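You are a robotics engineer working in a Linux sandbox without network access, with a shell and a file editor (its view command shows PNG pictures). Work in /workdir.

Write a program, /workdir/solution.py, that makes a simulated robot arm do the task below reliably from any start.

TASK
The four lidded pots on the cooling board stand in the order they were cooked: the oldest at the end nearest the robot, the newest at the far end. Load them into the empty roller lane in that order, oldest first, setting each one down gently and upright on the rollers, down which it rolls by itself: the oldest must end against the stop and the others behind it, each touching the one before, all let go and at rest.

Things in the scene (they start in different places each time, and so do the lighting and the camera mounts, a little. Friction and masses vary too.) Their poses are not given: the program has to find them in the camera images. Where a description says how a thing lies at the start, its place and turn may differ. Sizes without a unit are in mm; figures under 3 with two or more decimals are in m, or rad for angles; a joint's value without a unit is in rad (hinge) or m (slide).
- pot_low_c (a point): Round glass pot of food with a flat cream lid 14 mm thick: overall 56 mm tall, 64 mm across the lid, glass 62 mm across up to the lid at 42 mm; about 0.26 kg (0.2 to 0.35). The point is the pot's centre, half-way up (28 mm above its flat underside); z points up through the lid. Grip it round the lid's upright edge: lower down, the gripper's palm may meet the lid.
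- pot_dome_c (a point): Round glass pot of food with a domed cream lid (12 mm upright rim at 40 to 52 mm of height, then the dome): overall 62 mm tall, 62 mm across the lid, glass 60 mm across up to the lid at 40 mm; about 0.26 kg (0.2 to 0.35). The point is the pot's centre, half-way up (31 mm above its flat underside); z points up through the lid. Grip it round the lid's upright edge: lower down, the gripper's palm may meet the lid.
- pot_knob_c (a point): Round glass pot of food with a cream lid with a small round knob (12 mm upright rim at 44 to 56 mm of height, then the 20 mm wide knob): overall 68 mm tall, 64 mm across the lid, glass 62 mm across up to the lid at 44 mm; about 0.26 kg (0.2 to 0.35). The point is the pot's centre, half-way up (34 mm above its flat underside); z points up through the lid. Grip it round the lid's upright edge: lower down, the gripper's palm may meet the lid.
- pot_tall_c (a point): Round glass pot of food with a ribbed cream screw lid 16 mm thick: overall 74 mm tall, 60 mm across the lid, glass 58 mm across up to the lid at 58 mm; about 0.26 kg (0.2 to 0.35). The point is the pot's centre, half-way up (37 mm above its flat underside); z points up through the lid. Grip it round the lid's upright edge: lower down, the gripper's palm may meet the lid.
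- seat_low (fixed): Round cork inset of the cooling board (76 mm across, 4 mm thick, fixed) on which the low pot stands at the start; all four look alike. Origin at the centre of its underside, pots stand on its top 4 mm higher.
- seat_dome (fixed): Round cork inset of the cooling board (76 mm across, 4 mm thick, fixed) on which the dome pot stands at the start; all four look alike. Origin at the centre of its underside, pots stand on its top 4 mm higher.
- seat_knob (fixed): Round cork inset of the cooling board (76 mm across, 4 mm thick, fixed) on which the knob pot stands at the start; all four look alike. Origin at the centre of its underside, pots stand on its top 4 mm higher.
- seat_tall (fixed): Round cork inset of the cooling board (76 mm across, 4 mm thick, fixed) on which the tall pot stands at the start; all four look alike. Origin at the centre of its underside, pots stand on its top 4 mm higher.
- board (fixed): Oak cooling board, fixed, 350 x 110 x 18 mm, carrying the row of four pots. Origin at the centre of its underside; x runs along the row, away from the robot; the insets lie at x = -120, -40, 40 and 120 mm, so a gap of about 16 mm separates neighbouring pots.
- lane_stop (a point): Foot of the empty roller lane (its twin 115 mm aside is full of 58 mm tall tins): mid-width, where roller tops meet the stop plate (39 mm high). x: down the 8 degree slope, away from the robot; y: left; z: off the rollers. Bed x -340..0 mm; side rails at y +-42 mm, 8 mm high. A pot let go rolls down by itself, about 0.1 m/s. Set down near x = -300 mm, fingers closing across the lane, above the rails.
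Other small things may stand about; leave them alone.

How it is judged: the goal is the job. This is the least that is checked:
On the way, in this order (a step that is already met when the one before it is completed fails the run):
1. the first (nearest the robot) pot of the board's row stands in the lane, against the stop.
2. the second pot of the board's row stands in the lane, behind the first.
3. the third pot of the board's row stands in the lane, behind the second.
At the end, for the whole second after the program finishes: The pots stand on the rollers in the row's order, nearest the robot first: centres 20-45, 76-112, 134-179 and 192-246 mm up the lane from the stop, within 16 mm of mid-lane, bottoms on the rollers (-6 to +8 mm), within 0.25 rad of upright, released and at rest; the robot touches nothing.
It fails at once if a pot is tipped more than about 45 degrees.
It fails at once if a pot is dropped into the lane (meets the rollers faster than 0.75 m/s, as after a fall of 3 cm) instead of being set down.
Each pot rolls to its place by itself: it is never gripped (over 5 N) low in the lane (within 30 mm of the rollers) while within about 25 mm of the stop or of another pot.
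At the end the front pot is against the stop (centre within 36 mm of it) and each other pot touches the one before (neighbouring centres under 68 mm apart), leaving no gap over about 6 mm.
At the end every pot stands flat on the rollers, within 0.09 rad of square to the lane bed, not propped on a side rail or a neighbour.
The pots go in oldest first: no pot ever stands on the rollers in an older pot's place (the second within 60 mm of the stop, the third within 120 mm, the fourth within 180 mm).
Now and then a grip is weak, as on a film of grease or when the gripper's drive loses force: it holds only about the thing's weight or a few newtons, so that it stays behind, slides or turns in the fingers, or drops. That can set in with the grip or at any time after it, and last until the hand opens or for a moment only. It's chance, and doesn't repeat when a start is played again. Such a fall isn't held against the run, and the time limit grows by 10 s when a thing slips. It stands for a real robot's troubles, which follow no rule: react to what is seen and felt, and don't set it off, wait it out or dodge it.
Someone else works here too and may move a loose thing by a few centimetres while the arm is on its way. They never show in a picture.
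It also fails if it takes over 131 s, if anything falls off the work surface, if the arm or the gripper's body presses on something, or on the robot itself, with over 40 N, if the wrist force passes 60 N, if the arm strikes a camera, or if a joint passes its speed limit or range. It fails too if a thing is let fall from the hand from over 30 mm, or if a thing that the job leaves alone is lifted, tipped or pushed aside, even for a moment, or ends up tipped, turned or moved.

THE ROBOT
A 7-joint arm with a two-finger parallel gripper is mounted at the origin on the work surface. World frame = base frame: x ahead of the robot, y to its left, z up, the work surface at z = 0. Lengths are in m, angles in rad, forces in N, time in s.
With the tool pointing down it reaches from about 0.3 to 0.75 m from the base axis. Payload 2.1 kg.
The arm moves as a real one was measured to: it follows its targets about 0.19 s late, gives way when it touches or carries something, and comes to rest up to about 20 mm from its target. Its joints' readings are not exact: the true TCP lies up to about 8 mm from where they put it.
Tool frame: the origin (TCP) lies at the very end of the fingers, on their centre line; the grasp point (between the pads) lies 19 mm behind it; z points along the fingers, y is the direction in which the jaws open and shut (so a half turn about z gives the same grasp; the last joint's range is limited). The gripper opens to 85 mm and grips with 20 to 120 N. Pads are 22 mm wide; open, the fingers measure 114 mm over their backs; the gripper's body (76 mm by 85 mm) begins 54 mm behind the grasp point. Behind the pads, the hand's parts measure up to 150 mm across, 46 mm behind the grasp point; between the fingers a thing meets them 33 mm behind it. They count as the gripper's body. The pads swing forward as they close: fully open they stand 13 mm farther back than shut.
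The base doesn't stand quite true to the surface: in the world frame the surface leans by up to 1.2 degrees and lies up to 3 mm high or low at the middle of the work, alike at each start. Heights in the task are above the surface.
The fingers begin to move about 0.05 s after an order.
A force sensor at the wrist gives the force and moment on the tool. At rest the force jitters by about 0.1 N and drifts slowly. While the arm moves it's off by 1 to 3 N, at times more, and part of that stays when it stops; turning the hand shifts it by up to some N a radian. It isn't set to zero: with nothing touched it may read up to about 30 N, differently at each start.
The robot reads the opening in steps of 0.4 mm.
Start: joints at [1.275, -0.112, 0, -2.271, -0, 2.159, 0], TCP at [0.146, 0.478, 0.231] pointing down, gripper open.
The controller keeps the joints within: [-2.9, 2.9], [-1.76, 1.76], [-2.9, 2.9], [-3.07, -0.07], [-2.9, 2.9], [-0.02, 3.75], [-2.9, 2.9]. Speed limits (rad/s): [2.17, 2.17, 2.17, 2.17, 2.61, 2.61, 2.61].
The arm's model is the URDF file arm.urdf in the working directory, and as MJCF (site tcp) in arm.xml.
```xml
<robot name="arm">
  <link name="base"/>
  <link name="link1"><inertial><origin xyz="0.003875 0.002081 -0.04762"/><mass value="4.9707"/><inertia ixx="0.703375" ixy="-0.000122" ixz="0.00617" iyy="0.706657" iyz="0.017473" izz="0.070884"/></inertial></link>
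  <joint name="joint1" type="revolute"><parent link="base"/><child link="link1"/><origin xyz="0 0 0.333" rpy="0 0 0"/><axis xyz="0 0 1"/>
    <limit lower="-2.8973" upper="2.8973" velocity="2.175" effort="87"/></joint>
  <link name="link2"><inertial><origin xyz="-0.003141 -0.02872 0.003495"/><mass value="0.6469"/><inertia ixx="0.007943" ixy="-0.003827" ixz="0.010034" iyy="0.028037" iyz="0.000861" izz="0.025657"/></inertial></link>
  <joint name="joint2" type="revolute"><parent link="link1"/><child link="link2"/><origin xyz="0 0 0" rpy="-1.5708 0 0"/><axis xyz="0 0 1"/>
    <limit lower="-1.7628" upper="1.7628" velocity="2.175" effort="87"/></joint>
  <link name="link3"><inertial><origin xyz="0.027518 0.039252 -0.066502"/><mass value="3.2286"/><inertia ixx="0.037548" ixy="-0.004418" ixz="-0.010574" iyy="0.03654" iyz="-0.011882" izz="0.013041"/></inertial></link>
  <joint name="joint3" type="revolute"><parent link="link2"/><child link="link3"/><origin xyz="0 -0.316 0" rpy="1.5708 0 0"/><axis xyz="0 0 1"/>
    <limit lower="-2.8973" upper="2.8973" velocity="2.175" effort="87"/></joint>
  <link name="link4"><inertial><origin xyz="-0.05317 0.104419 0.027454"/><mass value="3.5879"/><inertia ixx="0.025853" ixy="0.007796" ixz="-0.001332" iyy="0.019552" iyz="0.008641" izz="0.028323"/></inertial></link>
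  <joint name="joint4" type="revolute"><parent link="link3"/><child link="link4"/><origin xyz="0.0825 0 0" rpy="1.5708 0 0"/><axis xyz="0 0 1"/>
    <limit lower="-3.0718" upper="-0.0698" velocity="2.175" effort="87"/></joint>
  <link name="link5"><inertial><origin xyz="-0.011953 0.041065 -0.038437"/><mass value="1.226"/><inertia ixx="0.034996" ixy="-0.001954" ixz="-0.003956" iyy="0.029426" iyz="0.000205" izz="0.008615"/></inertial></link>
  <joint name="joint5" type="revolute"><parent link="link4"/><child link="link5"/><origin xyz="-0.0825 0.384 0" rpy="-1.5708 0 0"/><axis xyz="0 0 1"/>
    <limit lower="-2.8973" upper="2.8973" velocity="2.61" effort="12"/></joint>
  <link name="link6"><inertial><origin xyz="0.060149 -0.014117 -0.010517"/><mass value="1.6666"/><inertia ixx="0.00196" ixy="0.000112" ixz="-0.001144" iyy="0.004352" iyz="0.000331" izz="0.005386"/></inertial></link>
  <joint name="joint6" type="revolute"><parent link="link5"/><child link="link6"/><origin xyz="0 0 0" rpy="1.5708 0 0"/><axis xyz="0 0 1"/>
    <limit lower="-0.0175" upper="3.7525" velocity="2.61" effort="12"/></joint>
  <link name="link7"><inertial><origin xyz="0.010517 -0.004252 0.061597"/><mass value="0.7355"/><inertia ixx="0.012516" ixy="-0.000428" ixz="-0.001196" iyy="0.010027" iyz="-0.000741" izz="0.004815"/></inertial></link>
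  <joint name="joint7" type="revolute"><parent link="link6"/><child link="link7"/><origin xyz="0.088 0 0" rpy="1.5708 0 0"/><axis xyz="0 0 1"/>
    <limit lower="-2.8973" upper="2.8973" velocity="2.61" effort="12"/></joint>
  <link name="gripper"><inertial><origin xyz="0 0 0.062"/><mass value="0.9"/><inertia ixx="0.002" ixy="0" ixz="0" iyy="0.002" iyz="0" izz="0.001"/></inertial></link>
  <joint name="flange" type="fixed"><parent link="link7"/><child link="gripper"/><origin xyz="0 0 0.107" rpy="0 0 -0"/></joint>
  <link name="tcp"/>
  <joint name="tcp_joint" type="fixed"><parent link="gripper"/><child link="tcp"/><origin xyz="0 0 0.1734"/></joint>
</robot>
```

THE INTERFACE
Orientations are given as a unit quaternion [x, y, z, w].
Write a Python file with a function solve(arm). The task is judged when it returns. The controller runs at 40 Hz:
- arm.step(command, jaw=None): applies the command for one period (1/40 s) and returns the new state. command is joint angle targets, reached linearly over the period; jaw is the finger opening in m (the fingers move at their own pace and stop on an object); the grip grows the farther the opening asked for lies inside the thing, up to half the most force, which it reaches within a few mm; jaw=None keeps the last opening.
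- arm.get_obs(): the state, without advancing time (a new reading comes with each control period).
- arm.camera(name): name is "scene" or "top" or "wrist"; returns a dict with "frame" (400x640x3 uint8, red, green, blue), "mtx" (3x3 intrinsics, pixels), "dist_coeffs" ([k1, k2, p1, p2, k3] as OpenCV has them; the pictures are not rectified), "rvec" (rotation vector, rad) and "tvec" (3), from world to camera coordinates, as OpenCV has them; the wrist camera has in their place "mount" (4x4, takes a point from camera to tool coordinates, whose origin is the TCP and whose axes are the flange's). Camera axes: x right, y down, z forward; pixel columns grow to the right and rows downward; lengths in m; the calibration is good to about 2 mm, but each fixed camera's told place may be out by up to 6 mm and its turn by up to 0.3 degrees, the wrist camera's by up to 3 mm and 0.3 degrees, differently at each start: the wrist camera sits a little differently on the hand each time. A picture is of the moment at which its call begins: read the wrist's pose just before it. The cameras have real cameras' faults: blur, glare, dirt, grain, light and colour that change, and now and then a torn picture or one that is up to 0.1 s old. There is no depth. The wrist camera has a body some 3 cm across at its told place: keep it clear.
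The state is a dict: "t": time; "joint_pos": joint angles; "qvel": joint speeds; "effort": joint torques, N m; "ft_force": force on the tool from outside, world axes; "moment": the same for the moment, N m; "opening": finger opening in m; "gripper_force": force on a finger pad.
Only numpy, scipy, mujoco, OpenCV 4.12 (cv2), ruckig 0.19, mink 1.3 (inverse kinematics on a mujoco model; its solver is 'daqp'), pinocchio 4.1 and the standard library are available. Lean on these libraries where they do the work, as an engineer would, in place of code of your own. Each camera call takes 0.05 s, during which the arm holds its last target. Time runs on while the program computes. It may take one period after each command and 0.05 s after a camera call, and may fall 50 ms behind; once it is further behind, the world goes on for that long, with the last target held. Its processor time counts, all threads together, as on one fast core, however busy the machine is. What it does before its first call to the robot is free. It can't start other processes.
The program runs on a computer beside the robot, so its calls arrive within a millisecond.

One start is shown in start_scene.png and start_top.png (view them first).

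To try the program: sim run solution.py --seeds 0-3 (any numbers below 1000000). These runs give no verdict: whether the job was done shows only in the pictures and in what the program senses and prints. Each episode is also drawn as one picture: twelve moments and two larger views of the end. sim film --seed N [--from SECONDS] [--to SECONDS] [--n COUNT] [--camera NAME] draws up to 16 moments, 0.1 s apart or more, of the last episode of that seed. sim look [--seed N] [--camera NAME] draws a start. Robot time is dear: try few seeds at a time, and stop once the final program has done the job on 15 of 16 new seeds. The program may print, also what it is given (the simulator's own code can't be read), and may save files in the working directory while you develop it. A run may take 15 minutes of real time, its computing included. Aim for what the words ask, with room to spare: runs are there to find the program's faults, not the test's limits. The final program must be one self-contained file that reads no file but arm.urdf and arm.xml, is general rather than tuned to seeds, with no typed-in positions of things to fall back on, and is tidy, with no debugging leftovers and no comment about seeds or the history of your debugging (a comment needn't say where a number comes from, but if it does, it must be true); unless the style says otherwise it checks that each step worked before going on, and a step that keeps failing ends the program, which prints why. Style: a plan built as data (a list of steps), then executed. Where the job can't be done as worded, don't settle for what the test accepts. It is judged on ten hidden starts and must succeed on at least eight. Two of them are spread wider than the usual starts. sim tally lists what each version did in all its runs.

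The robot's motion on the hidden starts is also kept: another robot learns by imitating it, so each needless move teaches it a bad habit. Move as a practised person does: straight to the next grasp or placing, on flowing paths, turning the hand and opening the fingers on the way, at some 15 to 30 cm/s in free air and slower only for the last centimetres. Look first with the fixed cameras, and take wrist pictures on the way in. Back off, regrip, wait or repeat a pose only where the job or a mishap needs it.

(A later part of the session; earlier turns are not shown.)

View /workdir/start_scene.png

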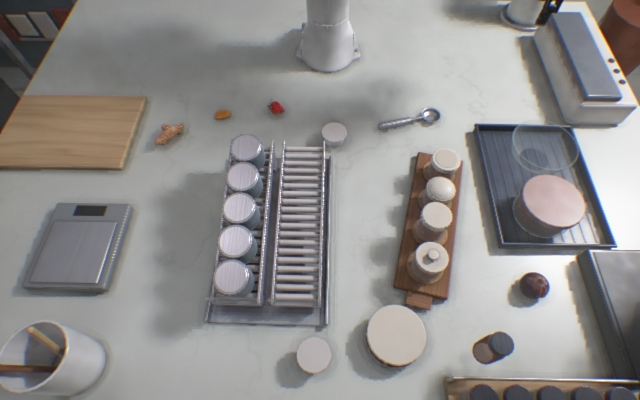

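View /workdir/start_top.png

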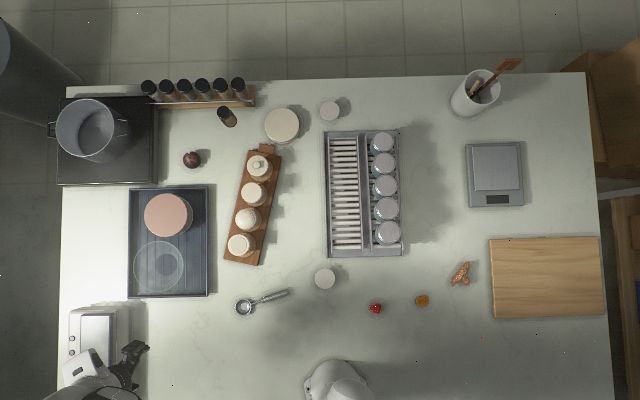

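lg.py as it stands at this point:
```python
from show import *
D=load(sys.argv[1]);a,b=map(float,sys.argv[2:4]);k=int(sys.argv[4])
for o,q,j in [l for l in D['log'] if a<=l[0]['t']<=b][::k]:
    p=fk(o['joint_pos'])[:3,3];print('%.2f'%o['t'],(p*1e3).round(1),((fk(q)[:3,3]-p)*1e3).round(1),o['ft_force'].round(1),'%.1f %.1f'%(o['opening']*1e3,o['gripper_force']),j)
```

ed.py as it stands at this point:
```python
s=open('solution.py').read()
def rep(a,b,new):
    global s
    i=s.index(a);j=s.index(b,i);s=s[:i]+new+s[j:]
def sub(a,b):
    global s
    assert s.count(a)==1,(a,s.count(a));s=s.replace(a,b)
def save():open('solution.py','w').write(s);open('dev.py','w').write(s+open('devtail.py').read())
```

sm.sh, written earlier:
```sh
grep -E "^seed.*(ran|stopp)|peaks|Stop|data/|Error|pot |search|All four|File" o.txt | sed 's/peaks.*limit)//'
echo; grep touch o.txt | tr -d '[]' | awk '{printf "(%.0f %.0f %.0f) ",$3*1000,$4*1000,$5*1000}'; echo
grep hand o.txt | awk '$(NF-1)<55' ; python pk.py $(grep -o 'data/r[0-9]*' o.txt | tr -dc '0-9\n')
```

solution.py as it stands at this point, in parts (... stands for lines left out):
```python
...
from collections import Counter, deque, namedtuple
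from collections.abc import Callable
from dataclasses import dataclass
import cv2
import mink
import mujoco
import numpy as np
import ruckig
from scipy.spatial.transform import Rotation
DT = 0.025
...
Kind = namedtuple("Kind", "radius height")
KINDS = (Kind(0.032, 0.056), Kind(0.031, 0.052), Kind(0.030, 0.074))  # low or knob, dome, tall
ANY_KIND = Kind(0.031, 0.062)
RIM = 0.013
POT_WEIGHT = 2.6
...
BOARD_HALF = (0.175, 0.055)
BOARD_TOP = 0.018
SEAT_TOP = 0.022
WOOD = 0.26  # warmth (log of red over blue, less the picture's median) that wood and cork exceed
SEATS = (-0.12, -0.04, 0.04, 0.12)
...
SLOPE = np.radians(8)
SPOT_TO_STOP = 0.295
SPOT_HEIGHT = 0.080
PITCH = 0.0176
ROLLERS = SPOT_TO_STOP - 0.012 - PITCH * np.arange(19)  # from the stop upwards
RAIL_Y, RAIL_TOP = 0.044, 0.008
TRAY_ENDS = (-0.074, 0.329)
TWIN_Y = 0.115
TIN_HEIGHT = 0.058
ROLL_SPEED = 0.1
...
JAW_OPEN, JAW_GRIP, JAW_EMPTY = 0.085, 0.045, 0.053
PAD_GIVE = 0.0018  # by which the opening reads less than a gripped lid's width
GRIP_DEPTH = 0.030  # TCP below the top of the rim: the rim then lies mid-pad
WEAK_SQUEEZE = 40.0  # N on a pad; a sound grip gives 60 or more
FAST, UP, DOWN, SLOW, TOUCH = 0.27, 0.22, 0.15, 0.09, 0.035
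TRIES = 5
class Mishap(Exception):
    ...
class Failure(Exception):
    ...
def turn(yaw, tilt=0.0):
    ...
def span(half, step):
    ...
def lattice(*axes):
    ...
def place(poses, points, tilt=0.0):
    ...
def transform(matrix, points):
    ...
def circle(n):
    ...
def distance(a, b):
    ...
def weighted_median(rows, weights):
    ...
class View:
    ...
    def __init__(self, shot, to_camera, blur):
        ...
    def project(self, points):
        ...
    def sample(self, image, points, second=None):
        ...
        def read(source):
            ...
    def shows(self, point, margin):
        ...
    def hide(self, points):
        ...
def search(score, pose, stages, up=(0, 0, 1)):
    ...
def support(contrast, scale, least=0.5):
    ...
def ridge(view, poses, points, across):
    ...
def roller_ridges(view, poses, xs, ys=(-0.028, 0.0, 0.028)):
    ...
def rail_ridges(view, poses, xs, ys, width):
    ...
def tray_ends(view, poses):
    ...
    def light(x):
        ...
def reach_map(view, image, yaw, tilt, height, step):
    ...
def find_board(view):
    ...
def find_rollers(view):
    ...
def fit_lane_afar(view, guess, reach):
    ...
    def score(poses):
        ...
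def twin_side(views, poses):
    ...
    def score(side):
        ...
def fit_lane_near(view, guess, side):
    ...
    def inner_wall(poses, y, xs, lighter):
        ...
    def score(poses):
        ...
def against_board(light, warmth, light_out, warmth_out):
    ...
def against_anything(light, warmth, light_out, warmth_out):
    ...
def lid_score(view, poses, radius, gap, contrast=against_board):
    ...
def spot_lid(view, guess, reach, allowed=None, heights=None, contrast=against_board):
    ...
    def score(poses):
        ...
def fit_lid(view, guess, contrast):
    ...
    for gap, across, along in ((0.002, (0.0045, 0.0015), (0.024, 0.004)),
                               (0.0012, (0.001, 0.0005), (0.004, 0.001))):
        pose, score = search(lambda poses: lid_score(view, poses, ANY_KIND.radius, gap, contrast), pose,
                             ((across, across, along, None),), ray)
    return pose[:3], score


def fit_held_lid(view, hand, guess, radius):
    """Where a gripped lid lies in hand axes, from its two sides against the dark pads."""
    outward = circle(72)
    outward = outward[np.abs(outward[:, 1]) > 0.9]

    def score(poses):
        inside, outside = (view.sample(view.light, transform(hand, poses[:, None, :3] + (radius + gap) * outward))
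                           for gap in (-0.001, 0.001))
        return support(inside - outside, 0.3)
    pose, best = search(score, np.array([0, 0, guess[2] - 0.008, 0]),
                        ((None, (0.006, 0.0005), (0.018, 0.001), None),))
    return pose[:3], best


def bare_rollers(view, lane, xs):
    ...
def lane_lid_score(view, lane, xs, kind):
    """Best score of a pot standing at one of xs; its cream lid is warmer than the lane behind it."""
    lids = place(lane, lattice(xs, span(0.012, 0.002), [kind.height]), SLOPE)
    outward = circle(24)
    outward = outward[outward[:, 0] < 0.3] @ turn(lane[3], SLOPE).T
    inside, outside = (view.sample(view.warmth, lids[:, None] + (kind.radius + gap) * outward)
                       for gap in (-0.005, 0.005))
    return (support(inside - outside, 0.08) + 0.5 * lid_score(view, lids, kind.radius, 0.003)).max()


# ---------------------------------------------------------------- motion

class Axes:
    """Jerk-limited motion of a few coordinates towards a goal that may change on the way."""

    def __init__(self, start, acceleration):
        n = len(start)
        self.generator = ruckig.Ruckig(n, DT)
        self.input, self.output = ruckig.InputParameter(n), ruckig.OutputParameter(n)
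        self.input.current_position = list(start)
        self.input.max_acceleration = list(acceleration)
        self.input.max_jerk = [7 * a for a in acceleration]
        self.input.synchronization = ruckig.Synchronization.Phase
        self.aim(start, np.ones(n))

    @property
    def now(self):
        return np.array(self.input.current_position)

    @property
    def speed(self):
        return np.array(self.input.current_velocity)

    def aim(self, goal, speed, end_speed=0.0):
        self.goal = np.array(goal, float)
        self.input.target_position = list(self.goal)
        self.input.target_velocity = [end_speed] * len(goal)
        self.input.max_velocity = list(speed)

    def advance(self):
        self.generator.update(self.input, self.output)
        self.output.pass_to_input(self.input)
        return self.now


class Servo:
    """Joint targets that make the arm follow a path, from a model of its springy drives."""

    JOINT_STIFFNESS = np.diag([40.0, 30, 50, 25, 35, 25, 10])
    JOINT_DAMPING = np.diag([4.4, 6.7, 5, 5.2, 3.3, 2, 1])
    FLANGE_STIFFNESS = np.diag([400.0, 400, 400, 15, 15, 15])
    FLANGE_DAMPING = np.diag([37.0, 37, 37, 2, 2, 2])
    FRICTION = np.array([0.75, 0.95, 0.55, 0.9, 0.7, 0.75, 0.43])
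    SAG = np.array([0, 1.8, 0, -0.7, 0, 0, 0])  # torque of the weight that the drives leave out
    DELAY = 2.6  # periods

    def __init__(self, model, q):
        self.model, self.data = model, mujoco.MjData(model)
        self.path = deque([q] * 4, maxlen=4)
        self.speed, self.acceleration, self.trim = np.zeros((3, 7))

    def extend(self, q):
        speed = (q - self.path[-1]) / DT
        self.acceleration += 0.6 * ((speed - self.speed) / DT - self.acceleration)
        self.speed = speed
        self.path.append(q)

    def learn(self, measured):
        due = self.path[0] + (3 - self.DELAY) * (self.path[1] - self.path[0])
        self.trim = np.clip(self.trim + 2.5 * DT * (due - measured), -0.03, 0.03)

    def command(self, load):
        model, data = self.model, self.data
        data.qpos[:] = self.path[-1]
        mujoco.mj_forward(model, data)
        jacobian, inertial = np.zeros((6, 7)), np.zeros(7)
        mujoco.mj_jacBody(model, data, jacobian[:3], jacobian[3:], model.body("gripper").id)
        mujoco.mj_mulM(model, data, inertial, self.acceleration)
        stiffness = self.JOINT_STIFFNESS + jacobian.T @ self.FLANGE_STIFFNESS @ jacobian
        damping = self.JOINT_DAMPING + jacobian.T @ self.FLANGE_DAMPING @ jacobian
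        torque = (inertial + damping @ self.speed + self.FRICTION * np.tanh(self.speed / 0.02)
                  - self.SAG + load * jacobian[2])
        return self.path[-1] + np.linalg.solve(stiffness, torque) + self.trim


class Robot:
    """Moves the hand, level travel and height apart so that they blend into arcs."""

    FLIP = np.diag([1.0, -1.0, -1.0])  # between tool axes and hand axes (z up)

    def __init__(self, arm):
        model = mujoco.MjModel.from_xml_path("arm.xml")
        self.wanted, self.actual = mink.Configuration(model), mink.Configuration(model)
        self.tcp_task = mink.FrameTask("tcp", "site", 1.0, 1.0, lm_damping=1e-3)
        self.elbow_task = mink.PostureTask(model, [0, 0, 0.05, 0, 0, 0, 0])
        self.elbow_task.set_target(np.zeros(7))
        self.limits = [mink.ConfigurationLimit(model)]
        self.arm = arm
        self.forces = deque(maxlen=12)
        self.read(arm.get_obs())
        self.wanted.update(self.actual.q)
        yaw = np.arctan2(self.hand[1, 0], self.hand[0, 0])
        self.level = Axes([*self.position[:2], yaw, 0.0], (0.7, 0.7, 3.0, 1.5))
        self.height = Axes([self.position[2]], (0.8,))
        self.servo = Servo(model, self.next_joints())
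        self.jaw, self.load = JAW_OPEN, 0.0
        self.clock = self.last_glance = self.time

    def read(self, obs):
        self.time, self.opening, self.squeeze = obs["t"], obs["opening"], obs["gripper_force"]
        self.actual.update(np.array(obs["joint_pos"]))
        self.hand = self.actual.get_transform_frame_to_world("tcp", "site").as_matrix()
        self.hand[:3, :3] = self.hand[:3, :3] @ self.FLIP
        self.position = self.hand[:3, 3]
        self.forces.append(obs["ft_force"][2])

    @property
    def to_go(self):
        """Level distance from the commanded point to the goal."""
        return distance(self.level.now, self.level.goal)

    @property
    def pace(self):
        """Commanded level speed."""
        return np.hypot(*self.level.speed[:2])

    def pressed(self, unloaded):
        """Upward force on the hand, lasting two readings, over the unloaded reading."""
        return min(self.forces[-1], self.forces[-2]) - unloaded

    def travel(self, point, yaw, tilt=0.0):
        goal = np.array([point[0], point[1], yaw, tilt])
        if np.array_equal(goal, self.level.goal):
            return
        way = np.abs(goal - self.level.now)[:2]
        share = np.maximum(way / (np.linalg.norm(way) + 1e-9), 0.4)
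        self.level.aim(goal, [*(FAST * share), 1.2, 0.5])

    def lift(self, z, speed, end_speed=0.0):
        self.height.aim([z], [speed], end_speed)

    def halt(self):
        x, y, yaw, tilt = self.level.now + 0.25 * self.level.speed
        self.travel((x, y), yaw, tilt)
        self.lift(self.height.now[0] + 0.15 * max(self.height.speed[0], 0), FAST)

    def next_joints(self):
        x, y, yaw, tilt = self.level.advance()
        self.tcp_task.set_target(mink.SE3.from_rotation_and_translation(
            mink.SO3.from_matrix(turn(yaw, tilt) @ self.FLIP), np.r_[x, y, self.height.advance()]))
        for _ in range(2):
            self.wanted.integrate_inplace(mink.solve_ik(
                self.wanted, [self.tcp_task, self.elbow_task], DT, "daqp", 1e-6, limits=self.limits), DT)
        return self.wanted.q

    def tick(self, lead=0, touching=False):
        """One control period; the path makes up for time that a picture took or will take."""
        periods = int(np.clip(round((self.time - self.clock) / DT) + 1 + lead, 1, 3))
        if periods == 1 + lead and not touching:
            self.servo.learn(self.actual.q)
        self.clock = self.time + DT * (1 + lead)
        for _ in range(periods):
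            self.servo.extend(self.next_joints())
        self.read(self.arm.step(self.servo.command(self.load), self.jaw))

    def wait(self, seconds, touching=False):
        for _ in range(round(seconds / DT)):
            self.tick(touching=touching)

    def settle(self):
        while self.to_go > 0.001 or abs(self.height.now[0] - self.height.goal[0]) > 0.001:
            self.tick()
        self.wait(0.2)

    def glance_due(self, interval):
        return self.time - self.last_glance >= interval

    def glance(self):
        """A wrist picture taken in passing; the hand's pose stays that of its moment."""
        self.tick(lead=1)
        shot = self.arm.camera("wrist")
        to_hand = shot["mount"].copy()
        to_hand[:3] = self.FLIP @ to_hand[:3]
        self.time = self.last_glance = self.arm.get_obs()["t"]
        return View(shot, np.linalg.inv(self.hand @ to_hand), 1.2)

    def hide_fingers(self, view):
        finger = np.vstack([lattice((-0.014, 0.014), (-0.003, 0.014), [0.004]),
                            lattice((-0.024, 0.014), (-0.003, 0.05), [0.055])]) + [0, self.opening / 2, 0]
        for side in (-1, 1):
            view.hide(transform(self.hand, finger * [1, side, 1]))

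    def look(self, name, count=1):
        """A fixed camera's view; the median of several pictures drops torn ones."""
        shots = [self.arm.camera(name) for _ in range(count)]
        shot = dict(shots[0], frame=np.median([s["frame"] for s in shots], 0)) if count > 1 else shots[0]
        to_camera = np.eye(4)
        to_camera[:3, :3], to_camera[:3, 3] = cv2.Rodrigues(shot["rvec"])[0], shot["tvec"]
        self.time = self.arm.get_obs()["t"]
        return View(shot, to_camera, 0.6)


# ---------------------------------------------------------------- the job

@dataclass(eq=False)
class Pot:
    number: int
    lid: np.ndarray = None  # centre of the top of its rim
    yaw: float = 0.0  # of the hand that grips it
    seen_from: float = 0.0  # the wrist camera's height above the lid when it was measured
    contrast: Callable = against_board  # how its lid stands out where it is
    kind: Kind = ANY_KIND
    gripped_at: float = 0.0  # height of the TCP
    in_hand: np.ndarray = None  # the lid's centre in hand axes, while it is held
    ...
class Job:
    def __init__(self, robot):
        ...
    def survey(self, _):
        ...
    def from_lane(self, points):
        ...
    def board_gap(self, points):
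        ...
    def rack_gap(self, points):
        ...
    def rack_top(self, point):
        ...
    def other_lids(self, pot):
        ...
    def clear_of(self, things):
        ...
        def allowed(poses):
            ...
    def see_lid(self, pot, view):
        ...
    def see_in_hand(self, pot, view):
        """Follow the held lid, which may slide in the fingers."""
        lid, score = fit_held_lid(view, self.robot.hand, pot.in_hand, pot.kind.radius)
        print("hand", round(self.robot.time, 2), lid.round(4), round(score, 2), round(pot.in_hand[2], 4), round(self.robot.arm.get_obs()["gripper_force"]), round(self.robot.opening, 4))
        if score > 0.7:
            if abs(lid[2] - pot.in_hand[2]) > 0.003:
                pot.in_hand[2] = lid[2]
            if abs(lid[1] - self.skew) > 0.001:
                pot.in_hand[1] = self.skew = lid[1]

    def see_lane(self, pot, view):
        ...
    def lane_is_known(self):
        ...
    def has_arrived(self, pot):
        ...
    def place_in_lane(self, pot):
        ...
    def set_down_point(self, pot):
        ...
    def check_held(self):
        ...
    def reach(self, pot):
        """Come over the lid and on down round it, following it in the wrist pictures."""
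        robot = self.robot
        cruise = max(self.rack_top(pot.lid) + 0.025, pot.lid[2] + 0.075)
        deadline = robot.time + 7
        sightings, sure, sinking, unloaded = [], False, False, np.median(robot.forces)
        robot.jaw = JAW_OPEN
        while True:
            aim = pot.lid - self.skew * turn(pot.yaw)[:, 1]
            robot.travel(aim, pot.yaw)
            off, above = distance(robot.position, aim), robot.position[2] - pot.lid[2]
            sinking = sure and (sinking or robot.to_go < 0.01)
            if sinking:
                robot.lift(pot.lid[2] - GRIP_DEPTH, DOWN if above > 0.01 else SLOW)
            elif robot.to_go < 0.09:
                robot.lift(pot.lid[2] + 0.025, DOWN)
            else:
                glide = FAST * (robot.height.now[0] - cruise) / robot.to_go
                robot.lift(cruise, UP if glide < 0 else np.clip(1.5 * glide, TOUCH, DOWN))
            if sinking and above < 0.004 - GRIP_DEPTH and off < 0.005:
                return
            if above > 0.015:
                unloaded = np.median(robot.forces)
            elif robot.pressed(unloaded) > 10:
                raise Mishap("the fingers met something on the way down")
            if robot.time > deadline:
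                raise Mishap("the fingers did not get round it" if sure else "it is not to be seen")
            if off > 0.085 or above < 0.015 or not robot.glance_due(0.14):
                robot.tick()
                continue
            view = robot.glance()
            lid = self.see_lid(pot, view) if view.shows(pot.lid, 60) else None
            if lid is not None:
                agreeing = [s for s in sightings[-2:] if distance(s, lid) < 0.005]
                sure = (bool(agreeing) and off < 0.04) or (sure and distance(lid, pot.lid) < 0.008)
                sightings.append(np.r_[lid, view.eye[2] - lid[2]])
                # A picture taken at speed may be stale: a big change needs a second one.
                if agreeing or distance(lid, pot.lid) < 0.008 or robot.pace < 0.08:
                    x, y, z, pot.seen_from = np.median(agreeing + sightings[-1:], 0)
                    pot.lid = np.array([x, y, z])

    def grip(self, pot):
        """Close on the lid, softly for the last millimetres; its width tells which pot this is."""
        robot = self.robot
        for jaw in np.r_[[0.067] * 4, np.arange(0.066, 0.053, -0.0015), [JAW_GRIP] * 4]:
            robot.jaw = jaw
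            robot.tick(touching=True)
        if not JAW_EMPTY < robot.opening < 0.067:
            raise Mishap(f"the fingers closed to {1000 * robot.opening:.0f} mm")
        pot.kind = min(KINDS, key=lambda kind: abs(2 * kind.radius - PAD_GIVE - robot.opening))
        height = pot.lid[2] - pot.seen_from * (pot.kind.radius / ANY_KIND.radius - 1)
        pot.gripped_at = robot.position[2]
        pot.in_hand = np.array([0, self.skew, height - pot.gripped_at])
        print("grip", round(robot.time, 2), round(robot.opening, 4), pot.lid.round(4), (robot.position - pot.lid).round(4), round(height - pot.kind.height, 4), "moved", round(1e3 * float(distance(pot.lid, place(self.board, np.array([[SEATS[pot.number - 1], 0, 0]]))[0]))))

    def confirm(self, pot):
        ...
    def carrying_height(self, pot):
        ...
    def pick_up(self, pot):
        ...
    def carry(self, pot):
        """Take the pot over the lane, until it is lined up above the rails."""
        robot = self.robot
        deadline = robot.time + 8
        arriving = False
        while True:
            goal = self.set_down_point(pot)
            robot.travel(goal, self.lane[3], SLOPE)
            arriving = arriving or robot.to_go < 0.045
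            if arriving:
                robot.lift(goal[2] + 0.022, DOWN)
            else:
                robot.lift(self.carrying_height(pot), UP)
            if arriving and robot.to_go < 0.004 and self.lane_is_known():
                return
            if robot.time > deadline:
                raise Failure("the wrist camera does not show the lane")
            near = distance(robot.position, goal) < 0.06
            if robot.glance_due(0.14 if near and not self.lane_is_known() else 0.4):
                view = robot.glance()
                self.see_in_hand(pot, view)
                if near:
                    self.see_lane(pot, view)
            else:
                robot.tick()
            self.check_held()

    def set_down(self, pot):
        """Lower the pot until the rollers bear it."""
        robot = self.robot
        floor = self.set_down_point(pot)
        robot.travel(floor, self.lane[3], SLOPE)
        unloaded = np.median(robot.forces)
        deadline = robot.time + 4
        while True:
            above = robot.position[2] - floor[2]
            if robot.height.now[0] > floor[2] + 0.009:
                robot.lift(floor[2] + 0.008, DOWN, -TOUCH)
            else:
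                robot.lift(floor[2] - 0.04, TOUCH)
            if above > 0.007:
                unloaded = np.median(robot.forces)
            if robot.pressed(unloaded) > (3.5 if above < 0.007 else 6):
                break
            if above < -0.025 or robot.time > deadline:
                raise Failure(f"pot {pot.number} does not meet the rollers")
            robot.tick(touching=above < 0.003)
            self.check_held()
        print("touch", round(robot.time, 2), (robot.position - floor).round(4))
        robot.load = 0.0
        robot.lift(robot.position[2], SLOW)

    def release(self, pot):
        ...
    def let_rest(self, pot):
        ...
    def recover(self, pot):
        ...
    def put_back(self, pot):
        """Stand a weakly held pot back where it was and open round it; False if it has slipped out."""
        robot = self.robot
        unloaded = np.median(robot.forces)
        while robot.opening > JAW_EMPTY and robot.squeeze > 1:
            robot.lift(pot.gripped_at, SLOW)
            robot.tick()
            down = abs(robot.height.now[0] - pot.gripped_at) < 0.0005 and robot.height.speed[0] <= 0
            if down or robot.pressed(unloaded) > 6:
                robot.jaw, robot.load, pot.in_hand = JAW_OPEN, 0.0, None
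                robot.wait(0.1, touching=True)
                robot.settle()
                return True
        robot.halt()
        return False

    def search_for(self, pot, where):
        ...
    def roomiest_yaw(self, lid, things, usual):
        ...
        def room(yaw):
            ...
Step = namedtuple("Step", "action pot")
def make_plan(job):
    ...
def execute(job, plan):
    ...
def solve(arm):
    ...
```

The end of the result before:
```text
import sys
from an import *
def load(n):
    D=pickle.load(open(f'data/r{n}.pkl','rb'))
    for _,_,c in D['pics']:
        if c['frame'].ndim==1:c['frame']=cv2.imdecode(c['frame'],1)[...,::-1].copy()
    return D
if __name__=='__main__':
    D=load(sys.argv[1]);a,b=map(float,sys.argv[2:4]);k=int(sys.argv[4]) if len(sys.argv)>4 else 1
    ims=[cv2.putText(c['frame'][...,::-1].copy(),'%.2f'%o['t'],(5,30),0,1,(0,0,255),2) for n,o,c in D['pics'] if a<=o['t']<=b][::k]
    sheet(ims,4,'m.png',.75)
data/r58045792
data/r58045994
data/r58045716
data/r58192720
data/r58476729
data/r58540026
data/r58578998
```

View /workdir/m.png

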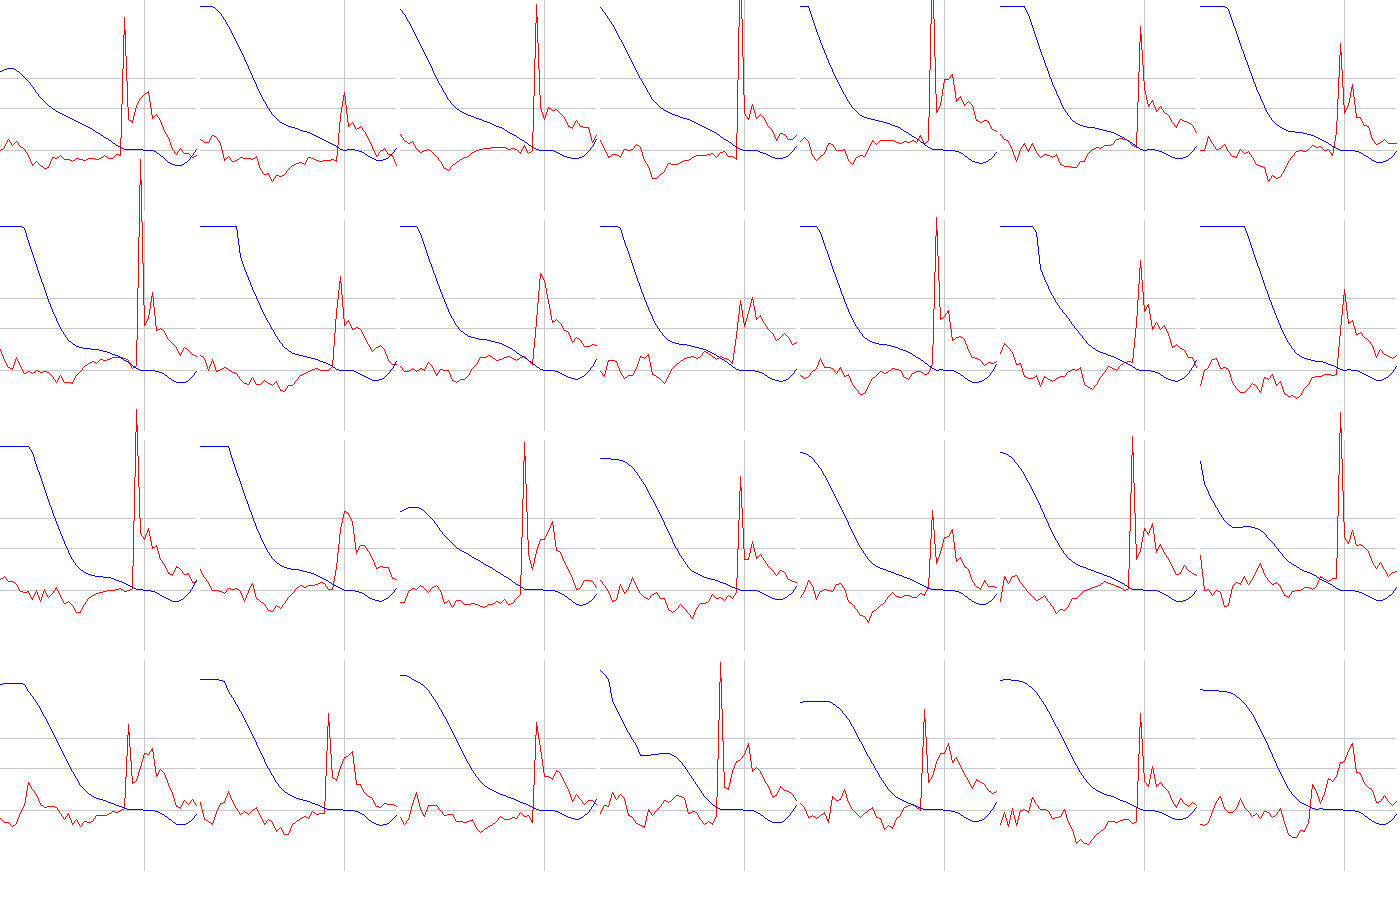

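```bash
cd /workdir && grep -E "weak|^seed|data/" o.txt | head -30; t=$(awk '/^seed 20/{f=1} f&&/weak/{print $1; exit}' o.txt); python lg.py 58540026 $(python -c "print($t-0.4,$t+1.8)") 2
```

```text
seed 14: ran (27.95 s, 0.23 s of it while the program computed)
    data/r58045792.pkl
seed 15: ran (33.93 s, 0.23 s of it while the program computed)
    3.3 s, pot 1: the grip is weak
    data/r58045994.pkl
seed 16: ran (31.75 s, 0.23 s of it while the program computed)
    data/r58045716.pkl
seed 17: stopped at 7.42 s: the force at the wrist passed 60 N (7.42 s, 0.12 s of it while the program computed)
seed 18: ran (31.03 s, 0.23 s of it while the program computed)
    data/r58192720.pkl
seed 19: ran (28.65 s, 0.23 s of it while the program computed)
    data/r58476729.pkl
seed 20: ran (28.77 s, 0.22 s of it while the program computed)
    21.3 s, pot 4: the grip is weak
    data/r58540026.pkl
seed 21: ran (27.32 s, 0.23 s of it while the program computed)
    data/r58578998.pkl
seed 14 drawn, picture: /workdir/pics/film_59_14.png
seed 15 drawn, picture: /workdir/pics/film_59_15.png
seed 16 drawn, picture: /workdir/pics/film_59_16.png
seed 17 drawn, picture: /workdir/pics/film_59_17.png
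seed 18 drawn, picture: /workdir/pics/film_59_18.png
seed 19 drawn, picture: /workdir/pics/film_59_19.png
seed 20 drawn, picture: /workdir/pics/film_59_20.png
seed 21 drawn, picture: /workdir/pics/film_59_21.png
20.93 [647.8 209.2  42.7] [-0.3 -0.7  9.1] [24.4 -7.   3.6] 72.7 0.0 0.0645
20.98 [648.  209.3  43.1] [-0.4 -0.8  8.2] [24.6 -7.1  3.8] 66.1 0.0 0.0615
21.02 [648.1 209.5  43.3] [-0.5 -1.   7.9] [24.2 -7.9  5.2] 62.0 1.3 0.058499999999999996
21.07 [648.5 209.5  43.9] [-0.9 -1.   7.3] [24.6 -6.6  2.1] 60.2 65.1 0.055499999999999994
21.12 [648.5 209.5  43.9] [-0.9 -1.   7.3] [24.7 -6.5  4.1] 60.2 64.7 0.045
21.18 [648.5 209.5  43.9] [-0.9 -1.   7.3] [24.6 -6.7  3.1] 60.2 64.8 0.045
21.27 [648.5 209.5  43.9] [-3.2 -1.8 19.7] [24.7 -6.7  3.3] 60.2 64.7 0.045
21.32 [648.5 209.5  43.9] [-5.4 -2.5 28.7] [24.3 -6.8  1.6] 61.3 20.9 0.045
21.38 [648.6 209.6  44.3] [-6.2 -2.7 36.1] [24.1 -7.2  1.6] 61.7 12.2 0.045
21.43 [648.6 209.6  46.3] [-5.8 -2.8 37.3] [24.4 -7.3  1. ] 61.7 11.3 0.045
21.48 [648.6 209.5  50.1] [-4.9 -2.6 34.8] [24.3 -6.5  0.8] 61.7 10.6 0.045
21.52 [648.6 209.5  55.4] [-4.  -2.4 28.7] [24.4 -7.1  1.5] 61.7 9.6 0.045
21.57 [648.6 209.4  61.2] [-3.4 -2.2 19.3] [24.6 -7.2  2.9] 61.7 8.0 0.045
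21.62 [648.7 209.4  66.6] [-2.6 -2.   6.8] [24.7 -7.2  3.6] 61.7 4.7 0.045
21.68 [648.7 209.3  70.6] [  5.7   0.9 -10.2] [23.2 -5.6  4.1] 60.2 2.4 0.045
21.73 [649.5 209.4  72.9] [  4.8   0.9 -18.6] [23.  -7.6 18.1] 53.9 12.9 0.045
21.77 [651.8 209.4  75.5] [  0.9   0.4 -29.2] [23.7 -9.2 19.2] 49.5 11.2 0.085
21.82 [652.7 209.4  75.3] [  0.4   0.7 -30.4] [24.9 -6.8  6.6] 55.4 0.0 0.085
21.88 [651.9 209.2  70.5] [  1.1   1.1 -27.2] [24.2 -6.6  5.6] 62.8 0.0 0.085
21.93 [651.2 209.   63.4] [  1.4   1.4 -19. ] [23.5 -7.   3.8] 69.7 0.0 0.085
21.98 [650.5 208.7  55.4] [ 1.1  1.5 -7.6] [23.8 -7.3  3.7] 76.7 0.0 0.085
22.02 [649.7 208.5  48. ] [-0.3  1.1 -0. ] [25.  -7.4  2.1] 82.9 0.0 0.085
22.07 [648.9 208.2  42.4] [-2.6  0.4  4.8] [25.1 -6.9  2.7] 84.8 0.0 0.085
22.12 [647.9 207.9  39. ] [-1.5  0.9  6.2] [23.9 -6.4  2.1] 85.1 0.0 0.085
22.18 [647.3 207.7  37.6] [-0.8  1.3  7.9] [24.2 -6.8  3. ] 85.1 0.0 0.085
22.23 [647.2 207.7  37.4] [-0.7  1.3  8. ] [24.2 -6.8  3.5] 85.1 0.0 0.067
22.27 [647.3 207.7  37.5] [-0.7  1.3  7.9] [24.9 -6.7  3.5] 79.3 0.0 0.067
22.32 [647.3 207.7  37.5] [-0.7  1.2  7.9] [24.4 -6.8  3.4] 72.7 0.0 0.0645
22.38 [647.3 207.7  37.5] [-0.7  1.3  7.9] [24.6 -6.7  3.1] 66.1 0.0 0.0615
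22.43 [647.2 208.   37.6] [-0.7  1.   7.9] [25.  -6.8  4.9] 62.0 1.4 0.058499999999999996
22.48 [647.6 208.1  38.2] [-1.   0.9  7.3] [24.6 -6.6  1.8] 60.6 65.1 0.055499999999999994
22.52 [647.5 208.1  38.1] [-1.   0.9  7.3] [24.2 -6.9  3.6] 60.6 64.8 0.045
22.57 [647.5 208.1  38.1] [-1.   0.9  7.3] [24.3 -6.9  3.1] 60.6 64.8 0.045
22.68 [647.5 208.1  38.1] [-3.3  0.1 19.7] [24.3 -6.9  3.1] 60.6 64.8 0.045
22.73 [647.5 208.1  38.1] [-5.3 -0.4 29.2] [24.2 -7.   3.1] 60.6 64.8 0.045
22.77 [647.7 208.1  38.6] [-6.4 -0.6 40.3] [24.8 -7.1 -0. ] 60.6 65.2 0.045
22.82 [648.1 208.3  40.1] [-7.  -0.7 50.1] [24.8 -6.8 -0.6] 60.6 65.2 0.045
22.88 [648.5 208.4  43.7] [-6.6 -0.6 59.2] [25.2 -7.1 -0.8] 60.6 65.2 0.045
22.93 [648.8 208.5  49.7] [-5.7 -0.3 65.9] [25.1 -6.6 -1.6] 60.6 65.2 0.045
22.98 [649.  208.5  58.4] [-5.1 -0.2 67.6] [24.1 -6.5 -0.5] 60.6 65.2 0.045
23.07 [649.4 208.7  82.4] [-10.6  -7.3  59.4] [26.2 -7.3 -0.1] 60.6 65.2 0.045
```

```bash
cd /workdir && cp solution.py bak_v5.py && cat > e.py <<'E'
from ed import *
sub('''        self.input.max_acceleration = list(acceleration)
        self.input.max_jerk = [7 * a for a in acceleration]
''','''        self.acceleration = np.array(acceleration)
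''')
sub('''    def aim(self, goal, speed, end_speed=0.0):
        self.goal = np.array(goal, float)
''','''    def aim(self, goal, speed, end_speed=0.0, haste=1.0):
        self.goal = np.array(goal, float)
        self.input.max_acceleration = list(haste * self.acceleration)
        self.input.max_jerk = list(7 * haste ** 2 * self.acceleration)
''')
sub('''    def lift(self, z, speed, end_speed=0.0):
        self.height.aim([z], [speed], end_speed)
''','''    def lift(self, z, speed, end_speed=0.0, haste=1.0):
        self.height.aim([z], [speed], end_speed, haste)
''')
sub("self.forces = deque(maxlen=12)","self.forces = deque(maxlen=20)")
sub('''    in_hand: np.ndarray = None ''','''    gripped_depth: float = 0.0  # of the TCP below the top of the rim
    in_hand: np.ndarray = None ''')
sub('''        pot.gripped_at = robot.position[2]
        pot.in_hand = np.array([0, self.skew, height - pot.gripped_at])
''','''        pot.gripped_at, pot.gripped_depth = robot.position[2], height - robot.position[2]
        pot.in_hand = np.array([0, self.skew, pot.gripped_depth])
''')
sub('"""Follow the held lid, which may slide in the fingers."""','"""Follow the held lid, which may slide down the pads but never up."""')
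sub("fit_held_lid(view, self.robot.hand, pot.in_hand, pot.kind.radius)","fit_held_lid(view, self.robot.hand, pot.gripped_depth, pot.kind.radius)")
sub("def fit_held_lid(view, hand, guess, radius):","def fit_held_lid(view, hand, depth, radius):")
sub("np.array([0, 0, guess[2] - 0.008, 0])","np.array([0, 0, depth - 0.008, 0])")
sub('''                pot.in_hand[2] = lid[2]
''','''                pot.in_hand[2] = min(lid[2], pot.gripped_depth)
''')
sub('''            if above > 0.015:
                unloaded''','''            if above > 0.015 and off > 0.03:
                unloaded''')
rep('''            if robot.height.now[0] > floor[2] + 0.009:''','''            self.check_held()
        print("touch"''','''            if robot.height.now[0] > floor[2] + 0.011:
                robot.lift(floor[2] + 0.010, DOWN, -TOUCH)
            else:
                robot.lift(floor[2] - 0.04, TOUCH)
            if robot.pressed(unloaded) > (3.5 if above < 0.015 else 5):
                break
            if above < -0.025 or robot.time > deadline:
                raise Failure(f"pot {pot.number} does not meet the rollers")
            robot.tick(touching=above < 0.003 or robot.pressed(unloaded) > 2)
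''')
sub('''        while robot.opening > JAW_EMPTY and robot.squeeze > 1:
            robot.lift(pot.gripped_at, SLOW)
            robot.tick()
''','''        while robot.opening > 2 * pot.kind.radius - PAD_GIVE - 0.002 and robot.squeeze > 1:
            robot.lift(pot.gripped_at, SLOW, haste=2.5)
            robot.tick(touching=True)
''')
sub('''                robot.wait(0.1, touching=True)
                robot.settle()
''','''                robot.wait(0.3, touching=True)
                robot.settle()
''')
save()
E
python e.py; sed -n '/def put_back/,/def search_for/p' solution.py; cat mkinj.py
```

```text
    def put_back(self, pot):
        """Stand a weakly held pot back where it was and open round it; False if it has slipped out."""
        robot = self.robot
        unloaded = np.median(robot.forces)
        while robot.opening > 2 * pot.kind.radius - PAD_GIVE - 0.002 and robot.squeeze > 1:
            robot.lift(pot.gripped_at, SLOW, haste=2.5)
            robot.tick(touching=True)
            down = abs(robot.height.now[0] - pot.gripped_at) < 0.0005 and robot.height.speed[0] <= 0
            if down or robot.pressed(unloaded) > 6:
                robot.jaw, robot.load, pot.in_hand = JAW_OPEN, 0.0, None
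                robot.wait(0.3, touching=True)
                robot.settle()
                return True
        robot.halt()
        return False

    def search_for(self, pot, where):
import sys
t=open('devtail.py').read().replace("            o=arm.step(q,jaw);","""            if jaw<.05 and s.j>=.05:s.n+=1;s.t0=arm.get_obs()['t']
            s.j=jaw
            if jaw<.05 and s.n in DROP and 0<arm.get_obs()['t']-s.t0-DROP[s.n]<.12:jaw=.07
            o=arm.step(q,jaw);""").replace("    class P:\n","    class P:\n        n=0;j=1\n")
open('inj.py','w').write(open('solution.py').read()+"\nDROP="+sys.argv[1]+"\n"+t)
```

```bash
cd /workdir && python - <<'E'
from ed import *
sub("robot.wait(0.3, touching=True)\n                robot.settle()","robot.wait(0.1, touching=True)\n                robot.settle()")
save()
E
sim run dev.py --seeds 17,22,23,24 > o.txt 2>&1 || sim run dev.py --seeds 17 > o.txt; bash sm.sh
```

```text
seed 17: ran (28.52 s, 0.22 s of it while the program computed)
  : {'wrist_N': 5.84, 'joint_speed': 0.39}
    All four pots are in the lane.
    data/r62241218.pkl
seed 22: ran (26.54 s, 0.22 s of it while the program computed)
  : {'wrist_N': 4.98, 'joint_speed': 0.39}
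    All four pots are in the lane.
    data/r62244455.pkl
seed 23: ran (30.84 s, 0.22 s of it while the program computed)
  : {'wrist_N': 6.9, 'joint_speed': 0.32}
    All four pots are in the lane.
    data/r62244623.pkl
seed 24: ran (27.71 s, 0.23 s of it while the program computed)
  : {'wrist_N': 5.77, 'joint_speed': 0.39}
    All four pots are in the lane.
    data/r62244118.pkl

(3 1 2) (3 1 2) (2 0 0) (2 2 -2) (1 1 2) (2 1 2) (2 0 3) (3 1 2) (3 1 -1) (4 1 2) (2 2 -0) (2 1 -2) (2 0 -0) (3 0 -3) (2 0 -2) (2 -0 1) 
62241218 [(6.33, 14, 60), (9.72, 8, 63), (18.73, 11, 62)]
62244455 [(6.08, 10, 62)]
62244623 [(6.43, 10, 58), (13.38, 14, 60), (20.41, 9, 62), (27.38, 14, 62)]
62244118 []
```

```bash
cd /workdir && cp solution.py dbg_solution.py && cp dev.py dbg_dev.py && sed -i -E '/^\s+print\("(lid|hand|lane|arr|grip|touch|search)"/d' solution.py && grep -n "print" solution.py; awk 'length>110{print FILENAME": "FNR": "length}' solution.py; python -m pyflakes solution.py; python - <<'E'
import re,collections
s=open('solution.py').read()
c=collections.Counter(re.findall(r'[A-Za-z_]\w+',s))
code=re.sub(r'""".*?"""','',s,flags=re.S);code=re.sub(r'#.*','',code)
c=collections.Counter(re.findall(r'[A-Za-z_]\w+',code))
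print([k for k,v in c.items() if v==1])
E
sed -n '/^class Job/,$p' solution.py | sed -n 60,270p
```

```text
926:            print(f"{job.robot.time:.1f} s, {subject}: {mishap}")
939:        print("All four pots are in the lane.")
941:        print(f"Stopped: {failure}")
solution.py: 321: 114
solution.py: 600: 112
solution.py: 622: 114
solution.py: 867: 113
['abc', 'dataclasses', 'numpy', 'scipy', 'spatial', 'from_euler', 'ZY', 'moveaxis', 'endpoint', 'argsort', 'cumsum', 'take_along_axis', 'dist_coeffs', 'log', 'GaussianBlur', 'remap', 'INTER_LINEAR', 'borderMode', 'BORDER_CONSTANT', 'borderValue', 'convexHull', 'int32', 'fillConvexPoly', 'isfinite', 'nansum', 'nan_to_num', 'matchTemplate', 'TM_CCOEFF', 'dtype', 'sign', 'Ruckig', 'InputParameter', 'OutputParameter', 'synchronization', 'Synchronization', 'Phase', 'ones', 'current_velocity', 'max_acceleration', 'max_jerk', 'target_position', 'target_velocity', 'max_velocity', 'pass_to_input', 'MjData', 'qpos', 'mj_forward', 'mj_jacBody', 'body', 'gripper', 'id', 'mj_mulM', 'MjModel', 'from_xml_path', 'xml', 'FrameTask', 'lm_damping', 'PostureTask', 'ConfigurationLimit', 'arctan2', 'gripper_force', 'joint_pos', 'get_transform_frame_to_world', 'ft_force', 'array_equal', 'SE3', 'from_rotation_and_translation', 'SO3', 'from_matrix', 'integrate_inplace', 'solve_ik', 'daqp', 'mount', 'dict', 'Rodrigues', 'rvec', 'tvec', 'eq', 'with', 'empty', 'average', 'slipped', 'met', 'something', 'on', 'did', 'get', 'continue', 'bool', 'closed', 'mm', 'has', 'rolled', 'weak', 'show', 'meet', 'do', 'open', 'any', 'minimum', 'stands', 'upright', 'nowhere', 'was', 'lost', 'went', 'wrong', 'times', 'All', 'are', 'Stopped']
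            for thing in things:
                free &= distance(poses, thing) > 0.045
            return free
        return allowed

    def see_lid(self, pot, view):
        """The pot's lid in a wrist picture, or None; it is sought afar too, as it may have been moved."""
        self.robot.hide_fingers(view)
        near, near_score = spot_lid(view, pot.lid, 0.008, contrast=pot.contrast)
        far, far_score = spot_lid(view, pot.lid, 0.06, self.clear_of(self.other_lids(pot)), contrast=pot.contrast)
        lid, score = fit_lid(view, far if far_score > near_score + 0.1 else near, pot.contrast)
        return lid if score > 0.3 else None

    def see_in_hand(self, pot, view):
        """Follow the held lid, which may slide down the pads but never up."""
        lid, score = fit_held_lid(view, self.robot.hand, pot.gripped_depth, pot.kind.radius)
        if score > 0.7:
            if abs(lid[2] - pot.in_hand[2]) > 0.003:
                pot.in_hand[2] = min(lid[2], pot.gripped_depth)
            if abs(lid[1] - self.skew) > 0.001:
                pot.in_hand[1] = self.skew = lid[1]

    def see_lane(self, pot, view):
        """Add a wrist picture's fit of the lane, trusted less the faster the hand moves."""
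        robot = self.robot
        robot.hide_fingers(view)
        rim = (pot.kind.radius + 0.003) * circle(16) + pot.in_hand
        view.hide(transform(robot.hand, np.vstack([rim, rim - [0, 0, pot.kind.height + 0.003]])))
        pose, score = fit_lane_near(view, self.lane_afar, self.twin)
        across = turn(self.lane_afar[3], SLOPE)[:, 1:]
        if score > 0.25:
            self.lane_fits.append((pose[:3] - self.lane_afar[:3]) @ across)
            self.lane_weights.append(1 / (1 + (robot.pace / 0.08) ** 2))
            self.lane = self.lane_afar + np.r_[across @ weighted_median(self.lane_fits, self.lane_weights), 0]

    def lane_is_known(self):
        """Whether at least two wrist pictures, taken slowly enough, agree on where mid-lane is."""
        if len(self.lane_fits) < 2:
            return False
        middle = weighted_median(self.lane_fits, self.lane_weights)[0]
        agreeing = [w for fit, w in zip(self.lane_fits, self.lane_weights) if abs(fit[0] - middle) < 0.003]
        return len(agreeing) > 1 and sum(agreeing) > 1

    def has_arrived(self, pot):
        """Whether the rollers at the pot's place are hidden, with no clearer lid farther up the lane."""
        view, lane = self.robot.look("scene"), self.lane_in_scene
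        x = self.place_in_lane(pot)
        there, short = (lane_lid_score(view, lane, xs, pot.kind)
                        for xs in (x + span(0.02, 0.002), np.arange(x - 0.026, -0.02, -0.002)))
        under = ROLLERS[np.abs(ROLLERS - x + 0.015) < pot.kind.radius]
        return bare_rollers(view, lane, under) < 2 and there > short - 0.15

    def place_in_lane(self, pot):
        """How far down the lane from the spot the pot's centre comes to rest."""
        return SPOT_TO_STOP + pot.kind.radius - sum(2 * p.kind.radius for p in self.pots[:pot.number])

    def set_down_point(self, pot):
        """Where the TCP is when the held pot stands on the set-down spot."""
        return self.lane[:3] - turn(self.lane[3], SLOPE) @ (pot.in_hand - [0, 0, pot.kind.height])

    def check_held(self):
        if self.robot.opening < JAW_EMPTY:
            raise Mishap("it slipped from the fingers")

    # The steps

    def reach(self, pot):
        """Come over the lid and on down round it, following it in the wrist pictures."""
        robot = self.robot
        cruise = max(self.rack_top(pot.lid) + 0.025, pot.lid[2] + 0.075)
        deadline = robot.time + 7
        sightings, sure, sinking, unloaded = [], False, False, np.median(robot.forces)
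        robot.jaw = JAW_OPEN
        while True:
            aim = pot.lid - self.skew * turn(pot.yaw)[:, 1]
            robot.travel(aim, pot.yaw)
            off, above = distance(robot.position, aim), robot.position[2] - pot.lid[2]
            sinking = sure and (sinking or robot.to_go < 0.01)
            if sinking:
                robot.lift(pot.lid[2] - GRIP_DEPTH, DOWN if above > 0.01 else SLOW)
            elif robot.to_go < 0.09:
                robot.lift(pot.lid[2] + 0.025, DOWN)
            else:
                glide = FAST * (robot.height.now[0] - cruise) / robot.to_go
                robot.lift(cruise, UP if glide < 0 else np.clip(1.5 * glide, TOUCH, DOWN))
            if sinking and above < 0.004 - GRIP_DEPTH and off < 0.005:
                return
            if above > 0.015 and off > 0.03:
                unloaded = np.median(robot.forces)
            elif robot.pressed(unloaded) > 10:
                raise Mishap("the fingers met something on the way down")
            if robot.time > deadline:
                raise Mishap("the fingers did not get round it" if sure else "it is not to be seen")
            if off > 0.085 or above < 0.015 or not robot.glance_due(0.14):
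                robot.tick()
                continue
            view = robot.glance()
            lid = self.see_lid(pot, view) if view.shows(pot.lid, 60) else None
            if lid is not None:
                agreeing = [s for s in sightings[-2:] if distance(s, lid) < 0.005]
                sure = (bool(agreeing) and off < 0.04) or (sure and distance(lid, pot.lid) < 0.008)
                sightings.append(np.r_[lid, view.eye[2] - lid[2]])
                # A picture taken at speed may be stale: a big change needs a second one.
                if agreeing or distance(lid, pot.lid) < 0.008 or robot.pace < 0.08:
                    x, y, z, pot.seen_from = np.median(agreeing + sightings[-1:], 0)
                    pot.lid = np.array([x, y, z])

    def grip(self, pot):
        """Close on the lid, softly for the last millimetres; its width tells which pot this is."""
        robot = self.robot
        for jaw in np.r_[[0.067] * 4, np.arange(0.066, 0.053, -0.0015), [JAW_GRIP] * 4]:
            robot.jaw = jaw
            robot.tick(touching=True)
        if not JAW_EMPTY < robot.opening < 0.067:
            raise Mishap(f"the fingers closed to {1000 * robot.opening:.0f} mm")
        pot.kind = min(KINDS, key=lambda kind: abs(2 * kind.radius - PAD_GIVE - robot.opening))
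        height = pot.lid[2] - pot.seen_from * (pot.kind.radius / ANY_KIND.radius - 1)
        pot.gripped_at, pot.gripped_depth = robot.position[2], height - robot.position[2]
        pot.in_hand = np.array([0, self.skew, pot.gripped_depth])

    def confirm(self, pot):
        """See that the pot has rolled to its place, giving it more time if it needs it."""
        while not self.has_arrived(pot):
            if self.robot.time > pot.loaded_at + 8:
                raise Failure(f"pot {pot.number} has not rolled to its place")
            self.robot.wait(0.25, touching=True)

    def carrying_height(self, pot):
        """TCP height at which the pot passes over the other pots and the rack."""
        clearance = max(self.rack_top(pot.lid) + 0.025, SEAT_TOP + 0.095)
        return max(clearance + pot.kind.height - pot.in_hand[2], pot.gripped_at + 0.05)

    def pick_up(self, pot):
        """Start the lift, feeling whether the grip holds."""
        robot = self.robot
        robot.load = POT_WEIGHT
        while robot.height.now[0] < pot.gripped_at + 0.04:
            if robot.squeeze < WEAK_SQUEEZE:
                raise Mishap("the grip is weak")
            robot.lift(self.carrying_height(pot), UP)
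            robot.tick()

    def carry(self, pot):
        """Take the pot over the lane, until it is lined up above the rails."""
        robot = self.robot
        deadline = robot.time + 8
        arriving = False
        while True:
            goal = self.set_down_point(pot)
            robot.travel(goal, self.lane[3], SLOPE)
            arriving = arriving or robot.to_go < 0.045
            if arriving:
                robot.lift(goal[2] + 0.022, DOWN)
            else:
                robot.lift(self.carrying_height(pot), UP)
            if arriving and robot.to_go < 0.004 and self.lane_is_known():
                return
            if robot.time > deadline:
                raise Failure("the wrist camera does not show the lane")
            near = distance(robot.position, goal) < 0.06
            if robot.glance_due(0.14 if near and not self.lane_is_known() else 0.4):
                view = robot.glance()
                self.see_in_hand(pot, view)
                if near:
                    self.see_lane(pot, view)
            else:
                robot.tick()
            self.check_held()

    def set_down(self, pot):
        """Lower the pot until the rollers bear it."""
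        robot = self.robot
        floor = self.set_down_point(pot)
        robot.travel(floor, self.lane[3], SLOPE)
        unloaded = np.median(robot.forces)
        deadline = robot.time + 4
        while True:
            above = robot.position[2] - floor[2]
            if robot.height.now[0] > floor[2] + 0.011:
                robot.lift(floor[2] + 0.010, DOWN, -TOUCH)
            else:
                robot.lift(floor[2] - 0.04, TOUCH)
            if robot.pressed(unloaded) > (3.5 if above < 0.015 else 5):
                break
            if above < -0.025 or robot.time > deadline:
                raise Failure(f"pot {pot.number} does not meet the rollers")
            robot.tick(touching=above < 0.003 or robot.pressed(unloaded) > 2)
            self.check_held()
        robot.load = 0.0
        robot.lift(robot.position[2], SLOW)

    def release(self, pot):
        """Open the fingers and rise clear of the pot as it rolls away."""
        robot = self.robot
        robot.jaw = JAW_OPEN
        deadline = robot.time + 1.5
        while robot.opening < 2 * pot.kind.radius + 0.004:
            robot.tick(touching=True)
            if robot.time > deadline:
                raise Failure("the fingers do not open")
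        clear = robot.position[2] + pot.in_hand[2] + 0.012
        pot.in_hand, pot.loaded_at = None, robot.time
        robot.lift(clear + 0.04, UP)
        while robot.height.now[0] < clear:
            robot.tick()

    def let_rest(self, pot):
        """Stand by for as long as the pot takes to roll to its place."""
        self.robot.wait(pot.loaded_at + 1.1 + self.place_in_lane(pot) / ROLL_SPEED - self.robot.time)

    # After a mishap
```

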